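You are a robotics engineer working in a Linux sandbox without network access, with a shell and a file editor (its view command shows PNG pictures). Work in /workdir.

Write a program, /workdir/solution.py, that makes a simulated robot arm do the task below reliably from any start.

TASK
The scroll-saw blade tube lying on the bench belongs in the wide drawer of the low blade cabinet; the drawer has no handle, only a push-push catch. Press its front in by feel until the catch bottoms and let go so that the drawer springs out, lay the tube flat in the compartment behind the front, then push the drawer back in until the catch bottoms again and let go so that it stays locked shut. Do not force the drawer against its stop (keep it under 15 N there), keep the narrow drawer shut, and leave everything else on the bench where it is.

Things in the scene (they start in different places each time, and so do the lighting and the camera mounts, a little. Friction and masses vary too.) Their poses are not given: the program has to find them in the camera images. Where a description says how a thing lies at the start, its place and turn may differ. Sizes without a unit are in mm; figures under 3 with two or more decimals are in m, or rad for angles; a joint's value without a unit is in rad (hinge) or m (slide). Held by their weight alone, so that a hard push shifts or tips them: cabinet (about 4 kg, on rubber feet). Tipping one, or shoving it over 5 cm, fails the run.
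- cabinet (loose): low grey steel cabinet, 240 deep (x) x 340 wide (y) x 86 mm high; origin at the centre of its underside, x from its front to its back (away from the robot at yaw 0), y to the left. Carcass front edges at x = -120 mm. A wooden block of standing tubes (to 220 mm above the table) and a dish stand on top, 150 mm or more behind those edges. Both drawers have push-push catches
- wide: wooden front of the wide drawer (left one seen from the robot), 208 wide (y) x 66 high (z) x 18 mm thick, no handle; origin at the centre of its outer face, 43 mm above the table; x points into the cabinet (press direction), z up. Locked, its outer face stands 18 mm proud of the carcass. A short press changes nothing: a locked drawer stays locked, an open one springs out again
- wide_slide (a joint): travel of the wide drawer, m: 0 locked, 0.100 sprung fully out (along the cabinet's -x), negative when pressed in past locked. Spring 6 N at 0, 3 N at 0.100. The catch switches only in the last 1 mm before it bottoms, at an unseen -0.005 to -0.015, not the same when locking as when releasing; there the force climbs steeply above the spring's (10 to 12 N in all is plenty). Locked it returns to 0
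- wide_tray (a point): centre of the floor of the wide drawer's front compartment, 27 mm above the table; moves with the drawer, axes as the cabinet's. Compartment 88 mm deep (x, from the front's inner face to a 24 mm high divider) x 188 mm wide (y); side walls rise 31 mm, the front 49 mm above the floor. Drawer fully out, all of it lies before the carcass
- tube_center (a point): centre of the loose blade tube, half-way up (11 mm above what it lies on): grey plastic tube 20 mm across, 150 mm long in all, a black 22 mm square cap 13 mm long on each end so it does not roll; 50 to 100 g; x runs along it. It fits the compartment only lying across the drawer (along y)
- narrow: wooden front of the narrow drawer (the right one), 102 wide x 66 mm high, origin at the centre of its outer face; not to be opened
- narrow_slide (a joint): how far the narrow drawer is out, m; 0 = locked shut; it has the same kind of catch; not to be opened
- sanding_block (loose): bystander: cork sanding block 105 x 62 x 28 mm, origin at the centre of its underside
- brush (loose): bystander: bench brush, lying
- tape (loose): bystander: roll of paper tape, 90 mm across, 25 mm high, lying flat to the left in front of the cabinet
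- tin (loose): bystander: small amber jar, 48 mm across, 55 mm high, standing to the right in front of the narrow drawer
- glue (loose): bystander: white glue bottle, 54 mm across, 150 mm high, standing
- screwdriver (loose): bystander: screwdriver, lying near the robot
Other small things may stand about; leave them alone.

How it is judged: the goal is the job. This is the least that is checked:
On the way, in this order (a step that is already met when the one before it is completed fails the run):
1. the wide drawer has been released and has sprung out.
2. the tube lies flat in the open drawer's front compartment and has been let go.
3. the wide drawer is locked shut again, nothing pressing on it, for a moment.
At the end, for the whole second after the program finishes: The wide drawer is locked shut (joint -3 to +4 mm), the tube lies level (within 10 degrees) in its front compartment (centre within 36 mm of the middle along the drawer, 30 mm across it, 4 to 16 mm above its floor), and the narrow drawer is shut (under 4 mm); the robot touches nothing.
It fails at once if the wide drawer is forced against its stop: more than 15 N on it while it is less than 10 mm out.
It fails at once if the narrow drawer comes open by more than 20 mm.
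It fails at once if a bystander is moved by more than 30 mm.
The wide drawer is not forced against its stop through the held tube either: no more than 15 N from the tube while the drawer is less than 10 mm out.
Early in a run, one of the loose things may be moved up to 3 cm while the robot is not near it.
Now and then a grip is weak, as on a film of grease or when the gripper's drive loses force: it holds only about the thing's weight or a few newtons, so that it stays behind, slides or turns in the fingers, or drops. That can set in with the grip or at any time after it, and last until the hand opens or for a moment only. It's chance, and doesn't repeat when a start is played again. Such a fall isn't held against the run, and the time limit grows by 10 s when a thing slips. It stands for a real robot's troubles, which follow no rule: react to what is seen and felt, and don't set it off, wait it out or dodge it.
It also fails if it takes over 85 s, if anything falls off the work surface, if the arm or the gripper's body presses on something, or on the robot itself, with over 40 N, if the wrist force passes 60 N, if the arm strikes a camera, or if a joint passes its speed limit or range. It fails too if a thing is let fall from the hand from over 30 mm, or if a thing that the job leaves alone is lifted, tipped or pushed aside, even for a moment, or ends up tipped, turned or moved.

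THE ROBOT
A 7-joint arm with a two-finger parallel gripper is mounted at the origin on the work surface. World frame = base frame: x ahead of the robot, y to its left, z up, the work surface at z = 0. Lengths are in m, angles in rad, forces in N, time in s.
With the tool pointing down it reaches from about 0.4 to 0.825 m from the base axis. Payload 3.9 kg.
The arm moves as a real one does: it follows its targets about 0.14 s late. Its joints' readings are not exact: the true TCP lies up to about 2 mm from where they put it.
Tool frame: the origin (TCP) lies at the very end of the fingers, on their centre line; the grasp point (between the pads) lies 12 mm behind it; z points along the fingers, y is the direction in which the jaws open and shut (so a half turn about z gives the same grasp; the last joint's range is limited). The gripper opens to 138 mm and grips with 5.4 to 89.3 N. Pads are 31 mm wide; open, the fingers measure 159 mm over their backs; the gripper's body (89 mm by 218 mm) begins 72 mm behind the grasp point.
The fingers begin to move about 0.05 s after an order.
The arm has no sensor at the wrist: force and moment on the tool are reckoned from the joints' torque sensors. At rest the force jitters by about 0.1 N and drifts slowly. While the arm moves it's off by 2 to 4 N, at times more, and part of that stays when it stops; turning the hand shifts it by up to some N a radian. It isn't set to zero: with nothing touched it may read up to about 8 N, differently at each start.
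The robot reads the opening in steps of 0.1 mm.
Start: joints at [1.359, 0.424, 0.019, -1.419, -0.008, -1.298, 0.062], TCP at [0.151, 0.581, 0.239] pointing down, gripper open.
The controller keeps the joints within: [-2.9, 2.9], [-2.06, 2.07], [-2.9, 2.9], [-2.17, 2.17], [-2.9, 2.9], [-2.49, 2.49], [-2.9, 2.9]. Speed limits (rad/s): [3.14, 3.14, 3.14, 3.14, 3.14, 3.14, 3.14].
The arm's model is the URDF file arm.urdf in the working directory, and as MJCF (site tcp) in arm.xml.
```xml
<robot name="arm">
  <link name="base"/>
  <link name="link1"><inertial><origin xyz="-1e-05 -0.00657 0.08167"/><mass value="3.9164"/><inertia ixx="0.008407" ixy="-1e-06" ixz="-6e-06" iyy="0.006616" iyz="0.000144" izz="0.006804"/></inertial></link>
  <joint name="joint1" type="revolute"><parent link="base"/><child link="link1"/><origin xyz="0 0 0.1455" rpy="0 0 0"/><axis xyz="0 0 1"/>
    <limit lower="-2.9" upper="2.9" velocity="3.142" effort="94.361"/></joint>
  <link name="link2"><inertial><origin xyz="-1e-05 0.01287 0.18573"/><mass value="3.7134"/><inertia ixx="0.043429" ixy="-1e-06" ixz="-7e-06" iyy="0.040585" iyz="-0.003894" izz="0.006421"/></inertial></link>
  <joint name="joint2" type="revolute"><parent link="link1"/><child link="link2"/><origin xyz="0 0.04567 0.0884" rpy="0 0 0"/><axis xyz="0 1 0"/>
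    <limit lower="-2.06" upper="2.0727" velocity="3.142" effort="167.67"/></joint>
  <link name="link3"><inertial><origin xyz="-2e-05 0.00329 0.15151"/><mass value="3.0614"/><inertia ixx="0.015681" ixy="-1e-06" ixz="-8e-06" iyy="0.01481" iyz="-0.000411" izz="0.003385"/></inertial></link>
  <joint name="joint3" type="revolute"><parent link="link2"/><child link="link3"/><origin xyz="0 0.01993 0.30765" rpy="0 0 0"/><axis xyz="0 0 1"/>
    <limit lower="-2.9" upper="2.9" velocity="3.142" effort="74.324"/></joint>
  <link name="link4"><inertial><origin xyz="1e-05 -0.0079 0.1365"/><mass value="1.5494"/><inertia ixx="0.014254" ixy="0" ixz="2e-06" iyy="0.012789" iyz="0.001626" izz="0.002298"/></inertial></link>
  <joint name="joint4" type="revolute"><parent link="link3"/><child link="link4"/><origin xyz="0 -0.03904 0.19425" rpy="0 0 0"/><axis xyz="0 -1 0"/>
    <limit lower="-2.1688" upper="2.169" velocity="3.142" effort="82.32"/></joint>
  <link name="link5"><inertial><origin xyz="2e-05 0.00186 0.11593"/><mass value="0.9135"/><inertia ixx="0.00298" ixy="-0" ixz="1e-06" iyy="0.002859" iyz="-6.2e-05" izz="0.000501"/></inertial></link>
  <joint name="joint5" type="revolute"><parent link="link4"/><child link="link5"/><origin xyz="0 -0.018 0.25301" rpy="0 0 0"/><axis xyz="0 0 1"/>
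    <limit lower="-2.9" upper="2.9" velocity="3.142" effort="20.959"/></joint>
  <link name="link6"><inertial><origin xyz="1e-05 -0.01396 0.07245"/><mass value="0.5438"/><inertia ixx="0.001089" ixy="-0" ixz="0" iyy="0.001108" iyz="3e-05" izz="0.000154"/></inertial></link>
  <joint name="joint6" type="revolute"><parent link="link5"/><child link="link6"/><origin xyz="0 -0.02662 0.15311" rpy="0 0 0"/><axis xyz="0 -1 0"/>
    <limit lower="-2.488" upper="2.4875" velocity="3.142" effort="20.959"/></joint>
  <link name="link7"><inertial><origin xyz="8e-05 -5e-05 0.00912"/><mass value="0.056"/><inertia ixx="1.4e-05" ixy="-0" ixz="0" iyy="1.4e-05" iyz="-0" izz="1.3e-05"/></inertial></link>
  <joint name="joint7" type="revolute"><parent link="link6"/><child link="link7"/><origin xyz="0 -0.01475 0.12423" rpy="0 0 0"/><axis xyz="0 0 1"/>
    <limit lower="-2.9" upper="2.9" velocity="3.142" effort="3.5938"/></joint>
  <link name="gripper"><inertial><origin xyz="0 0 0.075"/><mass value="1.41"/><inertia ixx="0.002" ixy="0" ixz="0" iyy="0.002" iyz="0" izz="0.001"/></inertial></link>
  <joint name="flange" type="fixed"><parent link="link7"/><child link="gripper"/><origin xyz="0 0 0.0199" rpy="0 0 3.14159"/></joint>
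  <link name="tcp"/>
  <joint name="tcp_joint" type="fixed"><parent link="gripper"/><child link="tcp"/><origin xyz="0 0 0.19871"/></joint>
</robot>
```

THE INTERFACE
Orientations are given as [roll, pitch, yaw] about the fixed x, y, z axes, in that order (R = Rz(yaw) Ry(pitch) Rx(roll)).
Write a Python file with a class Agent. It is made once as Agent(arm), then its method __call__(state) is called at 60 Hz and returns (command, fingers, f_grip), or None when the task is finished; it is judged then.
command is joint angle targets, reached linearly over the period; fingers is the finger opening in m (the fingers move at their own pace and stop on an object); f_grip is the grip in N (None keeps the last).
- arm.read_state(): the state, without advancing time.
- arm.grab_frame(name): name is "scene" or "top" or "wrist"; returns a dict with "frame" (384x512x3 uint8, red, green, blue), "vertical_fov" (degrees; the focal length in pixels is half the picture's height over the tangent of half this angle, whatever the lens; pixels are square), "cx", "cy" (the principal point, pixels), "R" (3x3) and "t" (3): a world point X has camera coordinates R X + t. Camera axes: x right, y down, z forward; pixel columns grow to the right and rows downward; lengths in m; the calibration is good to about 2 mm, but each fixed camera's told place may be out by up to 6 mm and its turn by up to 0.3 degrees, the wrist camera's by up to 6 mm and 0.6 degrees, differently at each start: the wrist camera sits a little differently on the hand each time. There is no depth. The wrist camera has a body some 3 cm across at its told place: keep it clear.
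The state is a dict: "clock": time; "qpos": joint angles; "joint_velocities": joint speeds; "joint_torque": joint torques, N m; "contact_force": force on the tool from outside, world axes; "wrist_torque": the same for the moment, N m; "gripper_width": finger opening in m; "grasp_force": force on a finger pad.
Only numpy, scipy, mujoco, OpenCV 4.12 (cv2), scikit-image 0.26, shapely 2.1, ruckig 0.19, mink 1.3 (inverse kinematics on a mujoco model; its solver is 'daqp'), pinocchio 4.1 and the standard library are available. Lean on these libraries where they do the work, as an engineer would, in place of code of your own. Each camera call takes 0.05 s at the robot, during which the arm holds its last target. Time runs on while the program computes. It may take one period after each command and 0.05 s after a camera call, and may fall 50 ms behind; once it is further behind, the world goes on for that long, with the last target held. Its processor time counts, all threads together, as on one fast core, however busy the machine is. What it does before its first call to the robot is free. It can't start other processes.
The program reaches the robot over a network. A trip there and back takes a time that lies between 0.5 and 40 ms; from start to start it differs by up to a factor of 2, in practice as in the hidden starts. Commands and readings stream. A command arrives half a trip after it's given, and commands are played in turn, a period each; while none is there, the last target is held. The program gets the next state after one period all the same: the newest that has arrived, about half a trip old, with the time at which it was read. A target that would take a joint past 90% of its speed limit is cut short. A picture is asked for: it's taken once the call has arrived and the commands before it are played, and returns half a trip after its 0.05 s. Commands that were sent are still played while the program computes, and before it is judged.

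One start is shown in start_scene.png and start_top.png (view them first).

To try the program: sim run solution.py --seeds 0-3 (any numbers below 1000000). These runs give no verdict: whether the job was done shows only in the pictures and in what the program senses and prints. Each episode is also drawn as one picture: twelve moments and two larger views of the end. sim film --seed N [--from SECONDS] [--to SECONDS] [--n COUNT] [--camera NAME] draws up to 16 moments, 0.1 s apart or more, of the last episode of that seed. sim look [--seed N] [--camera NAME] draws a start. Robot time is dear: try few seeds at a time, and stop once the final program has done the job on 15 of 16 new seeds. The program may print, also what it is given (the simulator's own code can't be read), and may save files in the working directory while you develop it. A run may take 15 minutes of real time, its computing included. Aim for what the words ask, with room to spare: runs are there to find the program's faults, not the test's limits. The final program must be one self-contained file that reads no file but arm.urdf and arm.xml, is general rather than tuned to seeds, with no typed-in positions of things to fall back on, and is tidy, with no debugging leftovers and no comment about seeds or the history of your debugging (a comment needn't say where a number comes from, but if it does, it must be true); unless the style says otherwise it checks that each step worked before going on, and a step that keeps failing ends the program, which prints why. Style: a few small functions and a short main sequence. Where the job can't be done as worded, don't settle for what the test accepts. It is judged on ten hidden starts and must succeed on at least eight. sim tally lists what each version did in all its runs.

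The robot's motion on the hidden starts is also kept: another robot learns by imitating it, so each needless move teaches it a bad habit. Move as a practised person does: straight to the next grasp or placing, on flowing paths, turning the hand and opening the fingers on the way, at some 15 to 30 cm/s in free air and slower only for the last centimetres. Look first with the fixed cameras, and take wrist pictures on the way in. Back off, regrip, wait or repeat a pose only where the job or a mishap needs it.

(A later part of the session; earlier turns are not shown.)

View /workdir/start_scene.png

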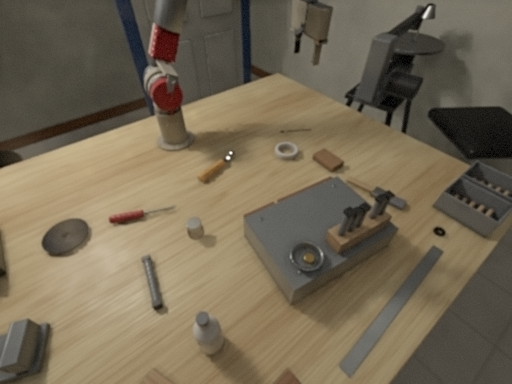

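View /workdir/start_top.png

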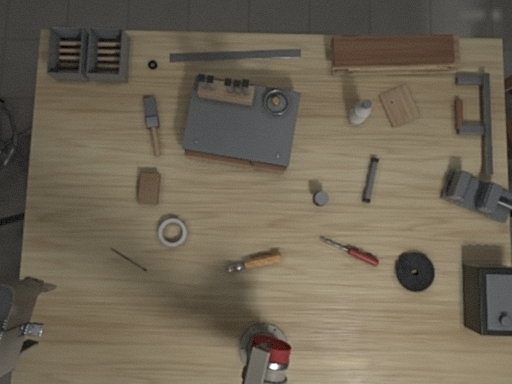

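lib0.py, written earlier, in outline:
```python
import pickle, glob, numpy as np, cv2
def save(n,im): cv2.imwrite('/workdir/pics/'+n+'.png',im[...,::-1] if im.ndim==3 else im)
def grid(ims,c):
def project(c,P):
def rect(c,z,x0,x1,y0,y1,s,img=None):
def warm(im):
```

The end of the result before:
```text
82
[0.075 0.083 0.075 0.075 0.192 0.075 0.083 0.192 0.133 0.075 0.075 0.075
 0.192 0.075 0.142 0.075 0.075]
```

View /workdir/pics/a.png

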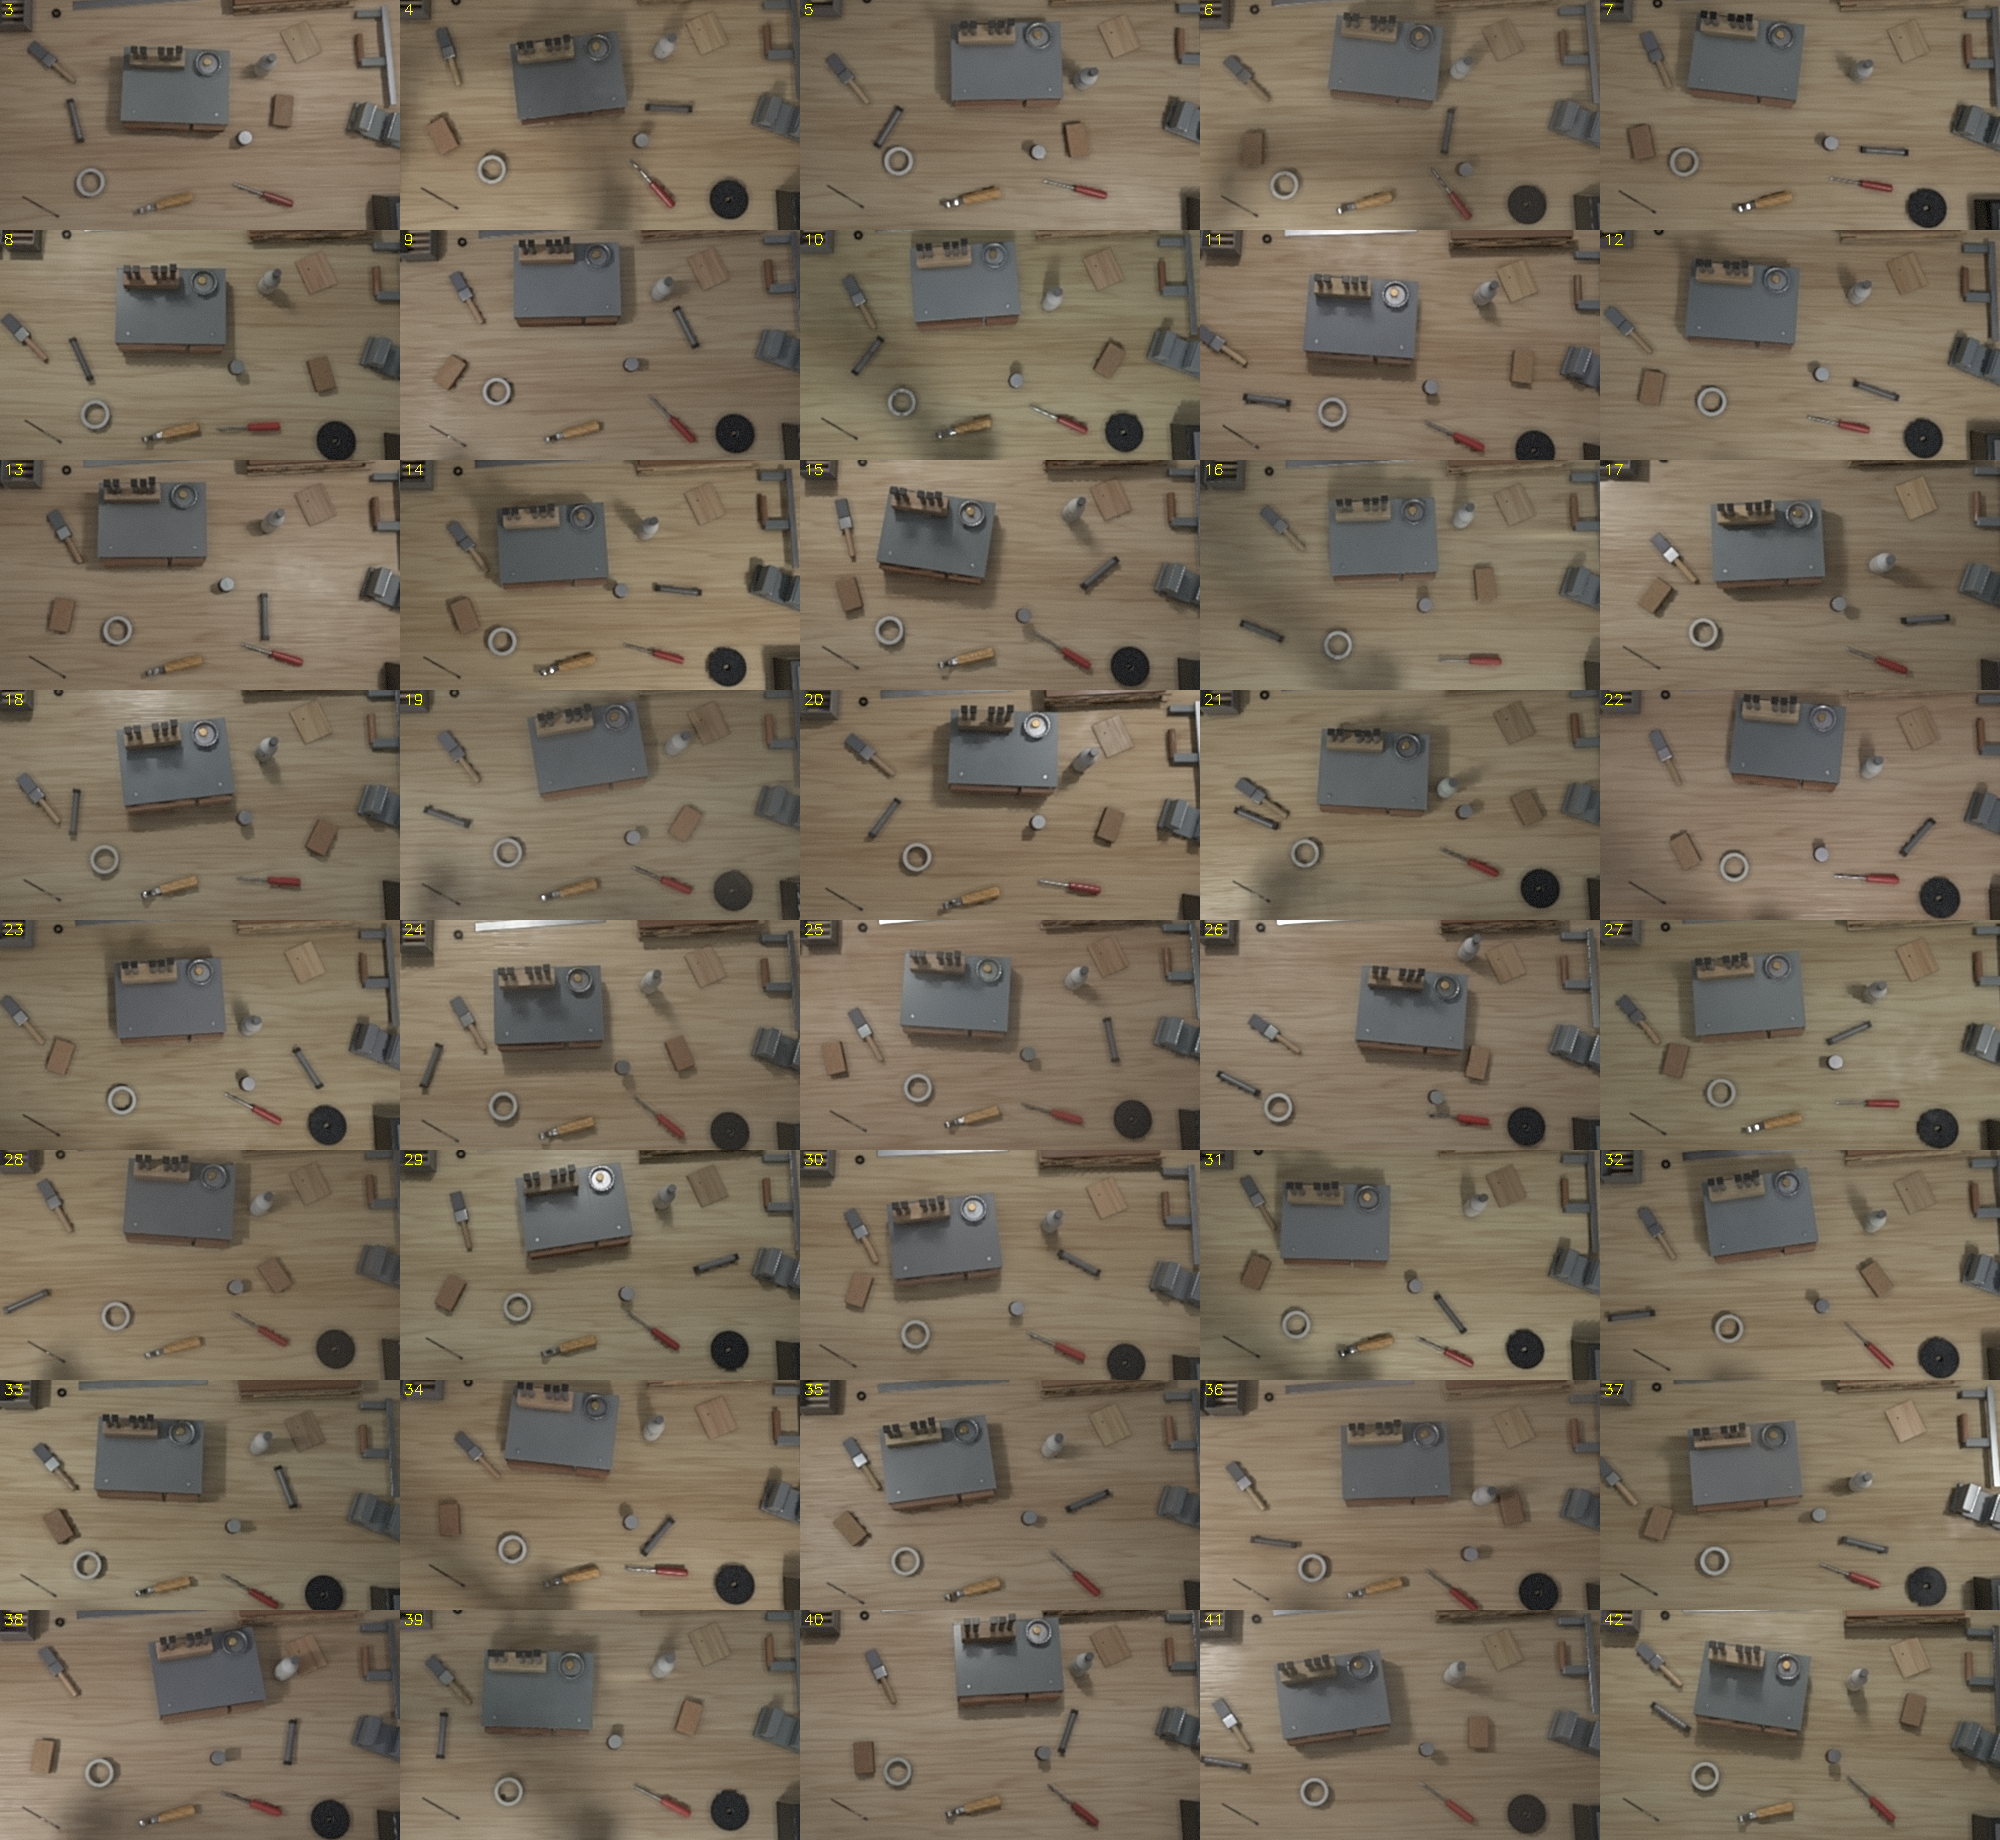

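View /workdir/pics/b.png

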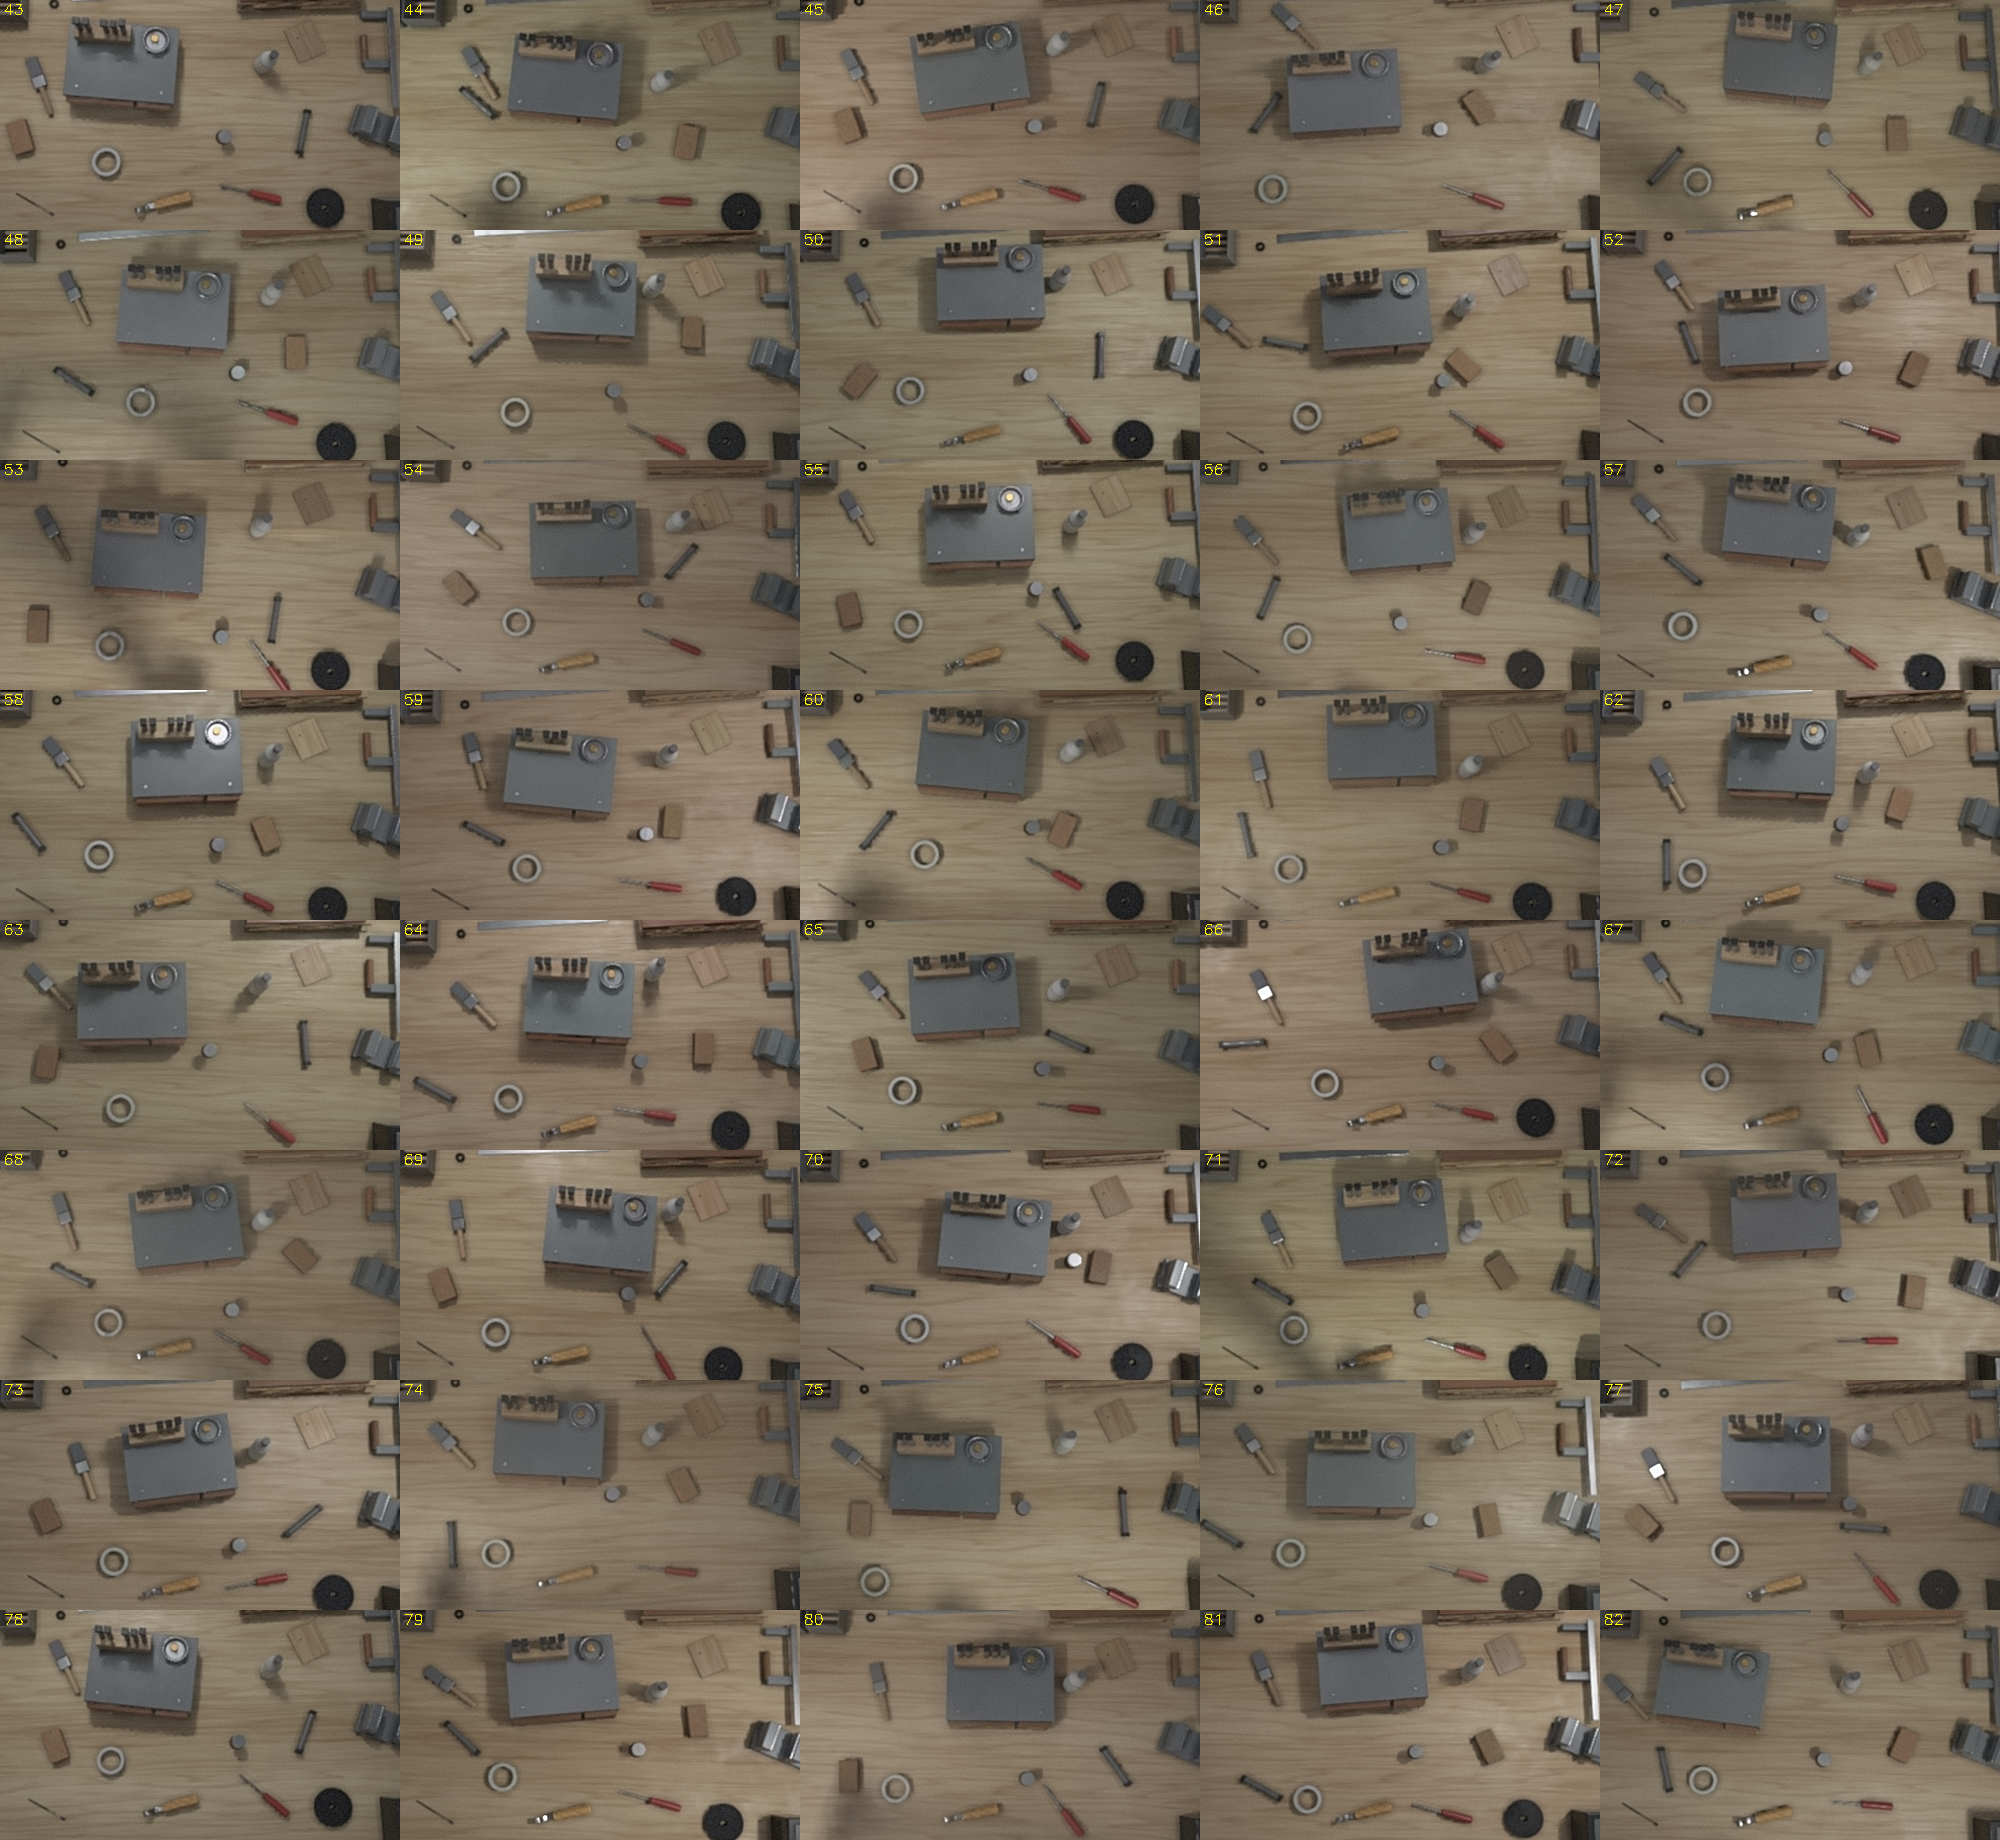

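```bash
cd /workdir; cat > part1.py <<'E'
"""Open the push-push drawer, lay the blade tube in it and lock it again.

The steps are generators that yield once per control period.  Poses of things are
(x, y, z, yaw) in the world; poses of the hand add its lean about the world's x and y.
"""
import cv2
import mink
import mujoco
import numpy as np
import ruckig
from scipy.ndimage import maximum_filter1d
from scipy.optimize import least_squares
from scipy.spatial.transform import Rotation

DT = 1 / 60

# The cabinet, in its own frame.
HALF_DEPTH, HALF_WIDTH, CABINET_TOP = 0.120, 0.170, 0.086
FRONT_X, TRAVEL, DRAWER_Y = -0.138, 0.100, 0.056
TRAY_X, TRAY_FLOOR, TRAY_HALF = -0.176, 0.027, (0.044, 0.094)
TUBE_RADIUS, TUBE_HALF = 0.011, 0.075

FINGER = 0.0105                           # thickness of a finger
TIP_CLEARANCE = 0.005                     # fingertips above what the tube lies on
PRESS_Z, CARRY_Z, LOOK_Z = 0.055, 0.115, 0.175
TRIES = 4


class StepFailed(Exception):
    pass


def to_world(pose, points):
    return Rotation.from_euler("z", pose[3]).apply(np.array(points, float)) + pose[:3]


def to_local(pose, points):
    return Rotation.from_euler("z", -pose[3]).apply(points - pose[:3])


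# ---------------------------------------------------------------- seeing

class View:
    """A picture as (log brightness, warmth): wood is warm, steel and plastic are not."""

    def __init__(self, shot, of_wrist=False):
        rgb = cv2.GaussianBlur(shot["frame"].astype(np.float32), (3, 3), 0.8)
        light = rgb[..., 0] + rgb[..., 1] + rgb[..., 2] + 30
        self.colour = np.dstack([np.log(light), 6 * (rgb[..., 0] - rgb[..., 2]) / light])
        if of_wrist:
            self.colour[len(rgb) * 3 // 4:] = np.nan      # the gripper's body
        self.focal = len(rgb) / 2 / np.tan(np.radians(shot["vertical_fov"]) / 2)
        self.lens = np.array([[self.focal, 0, shot["cx"]], [0, self.focal, shot["cy"]], [0, 0, 1]])
        self.R, self.eye = shot["R"], -shot["R"].T @ shot["t"]

    def at(self, origins, offsets):
        """Colours at every origin + offset, shaped (origins, offsets, 2); NaN if unseen."""
        matrix = (self.lens @ self.R).T
        a, b = np.float32((origins - self.eye) @ matrix), np.float32(offsets @ matrix)
        u, v, w = (a[:, None, i] + b[:, i] for i in range(3))
        return cv2.remap(self.colour, u / w, v / w, cv2.INTER_LINEAR, borderValue=(np.nan,) * 2)

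    def grey_map(self, z, step):
        """Mask of the bench area that is not wood, seen in the plane z, and its axes."""
        xs, ys = np.arange(0.25, 0.95, step), np.arange(-0.6, 0.6, step)
        warmth = self.at(np.outer(xs, [1, 0, 0]) + [0, 0, z], np.outer(ys, [0, 1, 0]))[..., 1]
        return warmth < 0.4, xs, ys


def find_cabinet(view):
    """The cabinet is the largest grey slab on the bench."""
    grey, xs, ys = view.grey_map(CABINET_TOP, 0.003)
    slabs = cv2.morphologyEx(np.uint8(grey), cv2.MORPH_OPEN, np.ones((27, 27), np.uint8))
    outlines = cv2.findContours(slabs, cv2.RETR_EXTERNAL, cv2.CHAIN_APPROX_NONE)[0]
    if not outlines:
        return None
    col, row = max(outlines, key=cv2.contourArea)[:, 0].T
    centre, _, degrees = cv2.minAreaRect(np.float32(np.c_[xs[row], ys[col]]))
    return fit_cabinet(view, np.r_[centre, 0, np.radians((degrees + 45) % 90 - 45)])


def edge_points(view, cabinet, start, end, outward):
    """Where the plain top of the cabinet ends, up to 45 mm from the expected edge."""
    line = to_world(cabinet, np.linspace(start, end, 30))
    pixel = np.linalg.norm(line[15] - view.eye) / view.focal
    steps = np.arange(-0.045 - 16 * pixel, 0.045, pixel)
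    offsets = np.outer(steps, to_world(cabinet, outward) - cabinet[:3])
    colour = view.at(line, offsets)
    change = np.nan_to_num(np.linalg.norm(colour[:, 2:] - colour[:, :-2], axis=2))
    before = maximum_filter1d(change, 11, axis=1, origin=5)
    merit = (change[:, 14:] - 2 * before[:, 10:-4]) * (colour[:, 10:-6, 1] < 0.3)
    first = np.argmax(merit > 0.1, axis=1) + 14
    peak = [k + np.argmax(row[k:k + 3]) + 1 for k, row in zip(first, change)]
    return (line + offsets[peak])[merit.max(axis=1) > 0.1]


def fit_cabinet(view, guess):
    """Refine the cabinet's pose from the front and side edges of its top."""
    x, y, z = HALF_DEPTH, HALF_WIDTH, CABINET_TOP
    front = edge_points(view, guess, (-x, -0.15, z), (-x, 0.15, z), (-1, 0, 0))
    sides = np.vstack([edge_points(view, guess, (-0.1, s * y, z), (0.02, s * y, z), (0, s, 0))
                       for s in (1, -1)])
    if min(len(front), len(sides)) < 6:
        return None

    def misses(p):
        pose = np.insert(p, 2, 0)
        return np.r_[to_local(pose, front)[:, 0] + x, abs(to_local(pose, sides)[:, 1]) - y]

    fit = least_squares(misses, guess[[0, 1, 3]], loss="soft_l1", f_scale=0.001, max_nfev=25)
    return np.insert(fit.x, 2, 0) if np.median(abs(fit.fun)) < 0.003 else None


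def find_tall_things(views, cabinet):
    """Spots beside the cabinet where a column of over 10 cm is grey in every view."""
    maps = [view.grey_map(z, 0.005) for view in views for z in (0.03, 0.055, 0.08, 0.1)]
    rows, cols = np.nonzero(np.all([grey for grey, _, _ in maps], axis=0))
    spots = np.c_[maps[0][1][rows], maps[0][2][cols], np.zeros(len(rows))]
    return spots[np.any(abs(to_local(cabinet, spots)[:, :2]) > (0.135, 0.185), axis=1)]


def tube_scores(view, centres, yaw):
    """How much it looks like a level tube: a plain grey bar with a darker cap at each end."""
    bar = [(s, w, 0) for w in (-14, -6, 6, 14) for s in (-50, -30, -10, 10, 30, 50)]
    ends = [(s * e, w, 8) for s in (56, 66, 71, 82) for e in (-1, 1) for w in (-4, 4)]
    colour = view.at(centres, to_world(np.r_[0, 0, 0, yaw], bar + ends) / 1000)
    right, inner_right, inner_left, left = np.split(colour[:, :24], 4, axis=1)
    neck, cap, tip, beyond = np.split((colour[:, 24::2] + colour[:, 25::2]) / 2, 4, axis=1)
    body = (inner_left + inner_right) / 2

    def differ(a, b):
        return np.tanh(2 * np.hypot(a[..., 0] - b[..., 0], a[..., 1] - b[..., 1]))

    flanks = np.minimum(differ(left, inner_left), differ(right, inner_right))
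    flanks -= np.clip(2 * body[..., 1] - 0.4, 0, 1)
    caps = np.tanh(3 * (neck - (cap + tip) / 2)[..., 0]) + 0.5 * differ(tip, beyond)
    caps -= np.clip(2 * neck[..., 1] - 0.6, 0, 1)
    uneven = np.minimum(abs(np.diff(body[..., 0])), 0.5)
    return (np.nan_to_num(flanks, nan=0.4).mean(1) + np.nan_to_num(caps, nan=0.3).mean(1)
            - np.nan_to_num(uneven).mean(1))


def find_tube(view, guess, reach, turn=np.pi / 2, heights=None):
    """The tube's pose within `reach` (x, y) and `turn` of a guess, or None."""
    def search(around, reach, step, turn, turn_step, heights):
        axes = [np.arange(-r, r + step / 2, step) + c for r, c in zip(reach, around)]
        centres = np.stack(np.meshgrid(*axes, heights), -1).reshape(-1, 3)
        centres = np.vstack([centres[grey_at(part)] if False else part for part in [centres]])
        warmth = np.vstack([view.at(part, np.zeros((1, 3))) for part in np.array_split(centres, 8)])
        centres = centres[warmth[:, 0, 1] < 0.4][:32000]
        if not len(centres):
            return -1, around
        yaws = around[3] + np.arange(-turn, turn + turn_step / 2, turn_step)
        scores = np.array([tube_scores(view, centres, yaw) for yaw in yaws])
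        i, j = np.unravel_index(scores.argmax(), scores.shape)
        return scores[i, j], np.r_[centres[j], yaws[i]]

    found = [search(guess, reach, 0.004, turn, 0.09, [z]) for z in heights or [guess[2]]]
    found = [search(p, (0.004, 0.004), 0.001, 0.06, 0.02, [p[2]]) for _, p in found]
    score, pose = max(found, key=lambda f: f[0])
    find_tube.score = score
    return pose if score > 0.0 else None
E
cat > t2.py <<'E'
from lib0 import *
from part1 import *
import time
def draw(c,cab,tube,tall=()):
    im=c['frame'].copy()
    if cab is not None: cv2.polylines(im,[(project(c,to_world(cab,[(-.12,-.17,.086),(-.12,.17,.086),(.12,.17,.086),(.12,-.17,.086)]))*16).astype('i4')],True,(0,255,0),1,cv2.LINE_AA,4)
    if tube is not None: cv2.polylines(im,[(project(c,to_world(tube,[(-.075,-.011,0),(-.075,.011,0),(.075,.011,0),(.075,-.011,0)]))*16).astype('i4')],True,(255,0,0),1,cv2.LINE_AA,4)
    for p in tall: cv2.circle(im,project(c,p).astype(int),1,(0,0,255))
    return im
if __name__=='__main__':
  ims=[]
  for d in D:
    t0=time.process_time(); v=View(d['top']); cab=find_cabinet(v); t1=time.process_time()
    tube=find_tube(v,np.r_[.52,0,.011,0],(.24,.58)); t2=time.process_time()
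    tall=find_tall_things([v,View(d['scene'])],cab)
    print(cab.round(3),tube.round(3),round(find_tube.score,2),len(tall),round(t1-t0,3),round(t2-t1,3))
    ims.append(draw(d['top'],cab,tube,tall)[40:300,60:500])
  save('a',grid(ims,4))
  log,pics=pickle.load(open('data/e1799221129146689834.pkl','rb'))
  cab=find_cabinet(View(pics[0][2])); print(cab)
  for i in (1,2,3,4,7,8,9,17,20,21,23,24,25,13):
    t0=time.process_time(); print(i,fit_cabinet(View(pics[i][2],i!=13),cab+[.02,-.02,0,.02]),time.process_time()-t0)
  ims=[]
  for i,g in ((12,[.56,.433,.011,1.3]),(14,[.56,.433,.011,1.3]),(15,[.56,.433,.011,1.3]),(16,[.56,.433,.116,1.3]),(17,np.r_[to_world(cab,[-.176,.055,.116]),1.69]),(21,np.r_[to_world(cab,[-.176,.055,.038]),1.69])):
    t0=time.process_time(); tube=find_tube(View(pics[i][2],True),np.array(g),(.05,.05),.3); print(i,tube,find_tube.score,time.process_time()-t0); ims.append(draw(pics[i][2],None,tube))
  save('b',grid(ims,3))
E
OMP_NUM_THREADS=1 python t2.py
```

View /workdir/pics/a.png

View /workdir/pics/b.png

```text
[0.724 0.047 0.    0.135] [0.559 0.43  0.011 1.309] 1.89 67 0.017 0.145
[ 0.716  0.045  0.    -0.149] [0.481 0.381 0.011 1.239] 1.79 143 0.01 0.146
[ 0.621  0.077  0.    -0.123] [0.475 0.469 0.011 1.239] 1.39 104 0.008 0.186
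[ 0.686  0.036  0.    -0.07 ] [ 0.5   -0.387  0.011  0.969] 1.85 115 0.008 0.168
[0.696 0.014 0.    0.029] [0.566 0.382 0.011 0.809] 1.52 109 0.009 0.17
[ 0.688  0.164  0.    -0.132] [0.484 0.391 0.011 0.319] 1.82 46 0.008 0.165
[ 0.631 -0.029  0.    -0.04 ] [ 0.513 -0.25   0.011  0.099] 1.52 129 0.008 0.183
[0.698 0.095 0.    0.084] [ 0.597 -0.264  0.011  0.589] 1.79 60 0.008 0.168
[0.659 0.133 0.    0.077] [ 0.506 -0.269  0.011 -0.651] 1.77 62 0.008 0.183
[ 0.646  0.098  0.    -0.079] [0.436 0.506 0.011 0.749] 1.9 121 0.008 0.174
[ 0.747  0.007  0.    -0.105] [0.544 0.401 0.011 1.379] 1.65 43 0.008 0.138
[ 0.757 -0.001  0.    -0.072] [0.542 0.436 0.011 0.389] 1.17 138 0.008 0.109
[ 0.713  0.144  0.    -0.097] [0.453 0.358 0.011 0.879] 1.67 176 0.008 0.205
[ 0.676 -0.065  0.    -0.139] [ 0.348 -0.372  0.011  1.149] 1.85 106 0.008 0.165
[0.671 0.119 0.    0.109] [ 0.577 -0.421  0.011  1.439] 1.72 245 0.007 0.183
[ 0.648  0.115  0.    -0.136] [ 0.503 -0.421  0.011 -1.031] 1.23 177 0.007 0.182
[0.72407513 0.04703053 0.         0.12952003]
1 None 0.0027003909999998577
2 [0.72436736 0.03487808 0.         0.12336861] 0.006916252999999983
3 [0.7248241  0.03494228 0.         0.12630404] 0.006986771999999863
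4 [0.72499111 0.03440488 0.         0.12415178] 0.007691773000000346
7 [0.72527969 0.03445183 0.         0.12310903] 0.007367743000000093
8 [0.72496439 0.03495284 0.         0.12207546] 0.007073193000000089
9 [0.72475005 0.03493999 0.         0.12397277] 0.006654762999999786
17 [0.72562617 0.03532456 0.         0.12792114] 0.00837845299999973
20 [0.72518588 0.03423395 0.         0.11896075] 0.005876192000000113
21 [0.72630263 0.03551815 0.         0.13107097] 0.006760533000000013
23 [0.72503803 0.03415617 0.         0.1220548 ] 0.00731585300000015
24 [0.72507162 0.03421848 0.         0.12116483] 0.007490382999999934
25 [0.72496291 0.03493727 0.         0.12368838] 0.006788063000000122
13 [0.7236755  0.04756758 0.         0.13784057] 0.005855282000000184
12 [0.55  0.399 0.011 1.31 ] 1.6215298 0.005556372000000032
14 [0.552 0.405 0.011 1.34 ] 1.4297272 0.004778882000000095
15 [0.535 0.411 0.011 1.04 ] 1.2127453 0.004531952000000228
16 [0.543 0.408 0.116 1.23 ] 1.22643 0.004352161999999993
17 [0.5184456  0.05483801 0.116      1.35      ] 1.3604851 0.006092522000000322
21 [0.5404456  0.04583801 0.038      1.68      ] 1.6253132 0.007491282999999793
```

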